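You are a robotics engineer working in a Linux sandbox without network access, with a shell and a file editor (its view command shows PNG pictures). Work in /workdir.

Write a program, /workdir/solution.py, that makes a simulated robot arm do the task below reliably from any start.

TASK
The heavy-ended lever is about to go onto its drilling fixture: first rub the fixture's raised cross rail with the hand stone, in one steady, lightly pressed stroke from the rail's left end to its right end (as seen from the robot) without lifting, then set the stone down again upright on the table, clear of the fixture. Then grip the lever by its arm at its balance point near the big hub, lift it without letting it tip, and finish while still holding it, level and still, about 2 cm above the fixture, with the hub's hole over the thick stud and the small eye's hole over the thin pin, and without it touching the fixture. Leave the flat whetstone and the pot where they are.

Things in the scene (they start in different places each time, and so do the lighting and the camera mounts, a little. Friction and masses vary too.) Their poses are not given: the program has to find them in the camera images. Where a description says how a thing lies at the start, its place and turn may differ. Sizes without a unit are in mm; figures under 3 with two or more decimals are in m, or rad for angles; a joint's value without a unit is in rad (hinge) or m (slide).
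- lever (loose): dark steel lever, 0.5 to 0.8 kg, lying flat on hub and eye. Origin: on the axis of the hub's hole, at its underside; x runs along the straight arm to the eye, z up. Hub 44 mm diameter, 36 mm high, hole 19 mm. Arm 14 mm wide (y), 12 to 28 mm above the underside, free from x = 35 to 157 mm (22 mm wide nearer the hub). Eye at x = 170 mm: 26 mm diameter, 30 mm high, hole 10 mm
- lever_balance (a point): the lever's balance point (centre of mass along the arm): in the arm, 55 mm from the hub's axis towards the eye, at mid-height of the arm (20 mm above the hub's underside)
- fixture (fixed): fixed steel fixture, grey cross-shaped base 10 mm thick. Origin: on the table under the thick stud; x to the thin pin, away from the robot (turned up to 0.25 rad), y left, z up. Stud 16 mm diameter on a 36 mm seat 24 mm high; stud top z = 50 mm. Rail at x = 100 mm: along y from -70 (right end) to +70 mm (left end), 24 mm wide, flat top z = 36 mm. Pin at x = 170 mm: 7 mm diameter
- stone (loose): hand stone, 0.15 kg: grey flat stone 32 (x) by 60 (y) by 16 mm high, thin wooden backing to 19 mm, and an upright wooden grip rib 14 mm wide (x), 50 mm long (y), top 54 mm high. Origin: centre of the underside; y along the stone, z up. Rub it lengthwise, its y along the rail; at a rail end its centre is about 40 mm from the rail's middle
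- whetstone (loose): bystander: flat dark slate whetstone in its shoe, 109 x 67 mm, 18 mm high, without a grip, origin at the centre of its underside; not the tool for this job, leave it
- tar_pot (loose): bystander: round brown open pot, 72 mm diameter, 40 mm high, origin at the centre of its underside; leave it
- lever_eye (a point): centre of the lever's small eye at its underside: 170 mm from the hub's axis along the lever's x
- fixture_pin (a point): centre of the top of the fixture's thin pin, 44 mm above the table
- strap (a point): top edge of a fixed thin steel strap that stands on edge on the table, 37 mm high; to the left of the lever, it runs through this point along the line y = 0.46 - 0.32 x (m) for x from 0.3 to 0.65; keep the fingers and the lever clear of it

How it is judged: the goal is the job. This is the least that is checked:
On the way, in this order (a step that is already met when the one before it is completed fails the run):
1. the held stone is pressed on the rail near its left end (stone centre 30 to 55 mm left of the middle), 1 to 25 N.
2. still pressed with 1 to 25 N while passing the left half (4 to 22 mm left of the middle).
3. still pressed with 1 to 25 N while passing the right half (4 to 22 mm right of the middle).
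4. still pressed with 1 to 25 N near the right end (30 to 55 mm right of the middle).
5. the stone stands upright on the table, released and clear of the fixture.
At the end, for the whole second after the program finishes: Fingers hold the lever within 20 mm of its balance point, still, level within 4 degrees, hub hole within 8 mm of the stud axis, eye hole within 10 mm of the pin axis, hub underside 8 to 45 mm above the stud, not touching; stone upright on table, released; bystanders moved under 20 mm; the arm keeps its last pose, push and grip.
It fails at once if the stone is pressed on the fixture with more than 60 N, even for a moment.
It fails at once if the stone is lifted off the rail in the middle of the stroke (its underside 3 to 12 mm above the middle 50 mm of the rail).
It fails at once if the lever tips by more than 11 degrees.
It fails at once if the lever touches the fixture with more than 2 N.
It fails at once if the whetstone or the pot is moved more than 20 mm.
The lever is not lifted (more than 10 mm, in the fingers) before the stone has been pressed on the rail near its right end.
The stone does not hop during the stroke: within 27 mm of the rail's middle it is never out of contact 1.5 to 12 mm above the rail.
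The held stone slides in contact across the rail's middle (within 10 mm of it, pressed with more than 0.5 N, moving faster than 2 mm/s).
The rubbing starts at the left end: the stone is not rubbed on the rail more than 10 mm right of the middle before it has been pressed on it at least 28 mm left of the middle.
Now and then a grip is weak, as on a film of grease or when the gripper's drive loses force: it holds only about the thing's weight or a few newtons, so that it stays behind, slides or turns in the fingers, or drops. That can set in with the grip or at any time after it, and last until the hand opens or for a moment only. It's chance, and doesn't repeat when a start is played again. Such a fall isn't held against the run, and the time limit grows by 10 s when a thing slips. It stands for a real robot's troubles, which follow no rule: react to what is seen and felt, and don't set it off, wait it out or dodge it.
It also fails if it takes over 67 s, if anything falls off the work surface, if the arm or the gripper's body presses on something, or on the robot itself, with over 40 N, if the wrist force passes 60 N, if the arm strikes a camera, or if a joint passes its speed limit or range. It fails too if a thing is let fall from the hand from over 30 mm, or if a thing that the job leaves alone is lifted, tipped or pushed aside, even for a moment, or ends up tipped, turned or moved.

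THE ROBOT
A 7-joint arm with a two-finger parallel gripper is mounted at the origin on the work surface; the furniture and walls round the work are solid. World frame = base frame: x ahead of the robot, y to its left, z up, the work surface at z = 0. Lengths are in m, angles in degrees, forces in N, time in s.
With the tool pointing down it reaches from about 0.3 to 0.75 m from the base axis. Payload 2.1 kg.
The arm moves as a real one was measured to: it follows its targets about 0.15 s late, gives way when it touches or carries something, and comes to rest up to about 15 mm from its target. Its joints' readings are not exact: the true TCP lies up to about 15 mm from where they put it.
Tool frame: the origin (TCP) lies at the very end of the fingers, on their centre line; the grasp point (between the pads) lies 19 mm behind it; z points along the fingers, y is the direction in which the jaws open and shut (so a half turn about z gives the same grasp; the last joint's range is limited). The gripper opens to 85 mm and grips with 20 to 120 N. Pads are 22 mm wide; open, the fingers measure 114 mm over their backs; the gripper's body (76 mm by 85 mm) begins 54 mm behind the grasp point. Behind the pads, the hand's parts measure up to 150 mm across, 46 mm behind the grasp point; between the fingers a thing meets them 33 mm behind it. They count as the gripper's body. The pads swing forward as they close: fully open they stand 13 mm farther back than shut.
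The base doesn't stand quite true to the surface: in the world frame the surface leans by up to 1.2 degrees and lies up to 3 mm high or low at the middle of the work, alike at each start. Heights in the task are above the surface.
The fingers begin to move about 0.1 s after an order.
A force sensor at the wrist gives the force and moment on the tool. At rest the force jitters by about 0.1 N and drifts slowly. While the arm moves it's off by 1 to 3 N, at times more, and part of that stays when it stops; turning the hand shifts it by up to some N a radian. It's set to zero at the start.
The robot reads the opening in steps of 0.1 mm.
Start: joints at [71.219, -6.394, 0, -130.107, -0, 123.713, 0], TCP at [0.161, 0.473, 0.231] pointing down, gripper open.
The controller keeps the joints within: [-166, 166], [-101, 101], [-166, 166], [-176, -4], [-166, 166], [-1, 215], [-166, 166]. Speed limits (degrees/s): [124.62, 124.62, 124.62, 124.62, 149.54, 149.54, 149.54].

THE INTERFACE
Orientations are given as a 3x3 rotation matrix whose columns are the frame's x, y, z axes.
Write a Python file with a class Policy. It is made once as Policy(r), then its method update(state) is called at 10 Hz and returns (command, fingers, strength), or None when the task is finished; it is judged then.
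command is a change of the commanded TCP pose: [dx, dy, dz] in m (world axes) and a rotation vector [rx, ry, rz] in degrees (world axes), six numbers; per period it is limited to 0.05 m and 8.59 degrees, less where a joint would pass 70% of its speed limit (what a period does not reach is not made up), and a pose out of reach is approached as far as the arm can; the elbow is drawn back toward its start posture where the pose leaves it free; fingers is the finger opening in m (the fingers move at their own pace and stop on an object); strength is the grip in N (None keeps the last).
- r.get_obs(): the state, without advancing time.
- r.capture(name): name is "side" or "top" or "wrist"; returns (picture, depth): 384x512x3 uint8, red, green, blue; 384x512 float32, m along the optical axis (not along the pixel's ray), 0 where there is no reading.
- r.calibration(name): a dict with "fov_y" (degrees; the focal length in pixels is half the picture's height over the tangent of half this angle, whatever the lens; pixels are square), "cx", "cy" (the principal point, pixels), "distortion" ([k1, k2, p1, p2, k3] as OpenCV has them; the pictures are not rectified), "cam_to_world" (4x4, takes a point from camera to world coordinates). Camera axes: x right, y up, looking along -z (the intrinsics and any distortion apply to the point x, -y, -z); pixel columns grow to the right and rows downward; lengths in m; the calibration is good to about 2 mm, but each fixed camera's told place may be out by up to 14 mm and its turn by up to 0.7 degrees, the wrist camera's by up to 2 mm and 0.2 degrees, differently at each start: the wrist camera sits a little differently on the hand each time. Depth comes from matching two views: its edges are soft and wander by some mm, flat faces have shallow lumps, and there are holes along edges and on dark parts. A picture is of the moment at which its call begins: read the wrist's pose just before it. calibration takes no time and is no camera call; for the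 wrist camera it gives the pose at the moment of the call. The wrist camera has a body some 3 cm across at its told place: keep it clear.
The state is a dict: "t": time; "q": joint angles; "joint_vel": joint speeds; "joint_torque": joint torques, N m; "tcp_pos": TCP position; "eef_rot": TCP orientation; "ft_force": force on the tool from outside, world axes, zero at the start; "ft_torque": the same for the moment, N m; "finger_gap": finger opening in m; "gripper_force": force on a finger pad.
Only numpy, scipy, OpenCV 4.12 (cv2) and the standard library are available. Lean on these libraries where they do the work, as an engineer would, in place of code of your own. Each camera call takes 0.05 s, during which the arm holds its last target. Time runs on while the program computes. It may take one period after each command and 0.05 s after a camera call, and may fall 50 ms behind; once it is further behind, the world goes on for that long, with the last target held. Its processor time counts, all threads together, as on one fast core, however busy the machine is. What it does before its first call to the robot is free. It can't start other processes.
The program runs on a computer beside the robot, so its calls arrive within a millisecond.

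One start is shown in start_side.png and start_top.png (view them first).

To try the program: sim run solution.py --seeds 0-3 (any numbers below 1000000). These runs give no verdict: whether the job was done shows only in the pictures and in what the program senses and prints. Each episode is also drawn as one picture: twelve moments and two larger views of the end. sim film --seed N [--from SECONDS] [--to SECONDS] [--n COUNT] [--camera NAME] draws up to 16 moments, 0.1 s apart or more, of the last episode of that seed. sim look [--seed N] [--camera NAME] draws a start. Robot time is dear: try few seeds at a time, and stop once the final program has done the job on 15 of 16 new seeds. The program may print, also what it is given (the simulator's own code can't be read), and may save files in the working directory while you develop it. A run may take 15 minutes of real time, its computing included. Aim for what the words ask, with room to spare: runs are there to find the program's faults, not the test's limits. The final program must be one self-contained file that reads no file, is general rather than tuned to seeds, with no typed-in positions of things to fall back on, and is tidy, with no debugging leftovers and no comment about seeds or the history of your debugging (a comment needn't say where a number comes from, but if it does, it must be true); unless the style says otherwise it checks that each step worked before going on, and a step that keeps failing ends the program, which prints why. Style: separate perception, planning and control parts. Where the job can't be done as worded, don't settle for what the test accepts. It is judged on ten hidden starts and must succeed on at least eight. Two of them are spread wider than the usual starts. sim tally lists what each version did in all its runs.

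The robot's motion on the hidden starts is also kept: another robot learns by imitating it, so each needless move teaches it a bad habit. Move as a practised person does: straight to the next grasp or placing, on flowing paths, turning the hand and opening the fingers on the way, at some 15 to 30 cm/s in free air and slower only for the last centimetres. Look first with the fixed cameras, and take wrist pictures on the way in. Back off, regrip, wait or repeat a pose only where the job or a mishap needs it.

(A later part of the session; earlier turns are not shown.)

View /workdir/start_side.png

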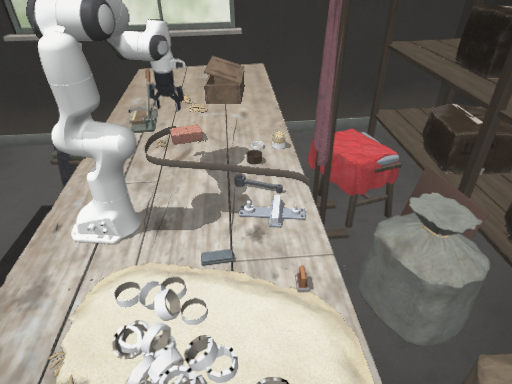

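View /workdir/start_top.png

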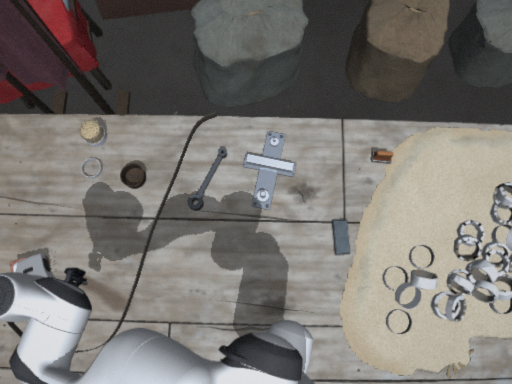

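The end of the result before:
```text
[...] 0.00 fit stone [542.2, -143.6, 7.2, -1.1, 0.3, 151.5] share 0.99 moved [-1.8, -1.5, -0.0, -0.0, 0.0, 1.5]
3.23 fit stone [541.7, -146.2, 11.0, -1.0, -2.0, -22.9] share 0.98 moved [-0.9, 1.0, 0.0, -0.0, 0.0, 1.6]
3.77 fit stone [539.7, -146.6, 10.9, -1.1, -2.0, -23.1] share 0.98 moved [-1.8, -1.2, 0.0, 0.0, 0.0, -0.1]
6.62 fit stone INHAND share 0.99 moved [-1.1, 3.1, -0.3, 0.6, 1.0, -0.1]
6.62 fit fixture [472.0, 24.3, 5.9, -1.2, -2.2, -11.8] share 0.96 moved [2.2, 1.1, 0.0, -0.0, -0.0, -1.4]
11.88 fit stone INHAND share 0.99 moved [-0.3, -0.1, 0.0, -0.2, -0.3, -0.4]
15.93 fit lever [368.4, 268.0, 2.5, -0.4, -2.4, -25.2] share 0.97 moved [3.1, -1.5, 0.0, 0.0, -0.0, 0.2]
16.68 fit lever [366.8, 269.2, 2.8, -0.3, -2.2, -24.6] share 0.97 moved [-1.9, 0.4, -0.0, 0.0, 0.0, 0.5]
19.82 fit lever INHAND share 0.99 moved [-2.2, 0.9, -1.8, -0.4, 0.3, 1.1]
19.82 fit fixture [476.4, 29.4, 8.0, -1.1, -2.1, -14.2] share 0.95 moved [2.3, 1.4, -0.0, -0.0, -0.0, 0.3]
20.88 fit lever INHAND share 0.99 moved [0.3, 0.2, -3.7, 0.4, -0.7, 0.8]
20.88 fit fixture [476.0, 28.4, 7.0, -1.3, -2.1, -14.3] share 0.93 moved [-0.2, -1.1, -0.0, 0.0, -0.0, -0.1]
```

View /workdir/pics/a.png

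View /workdir/pics/film_10_0.png

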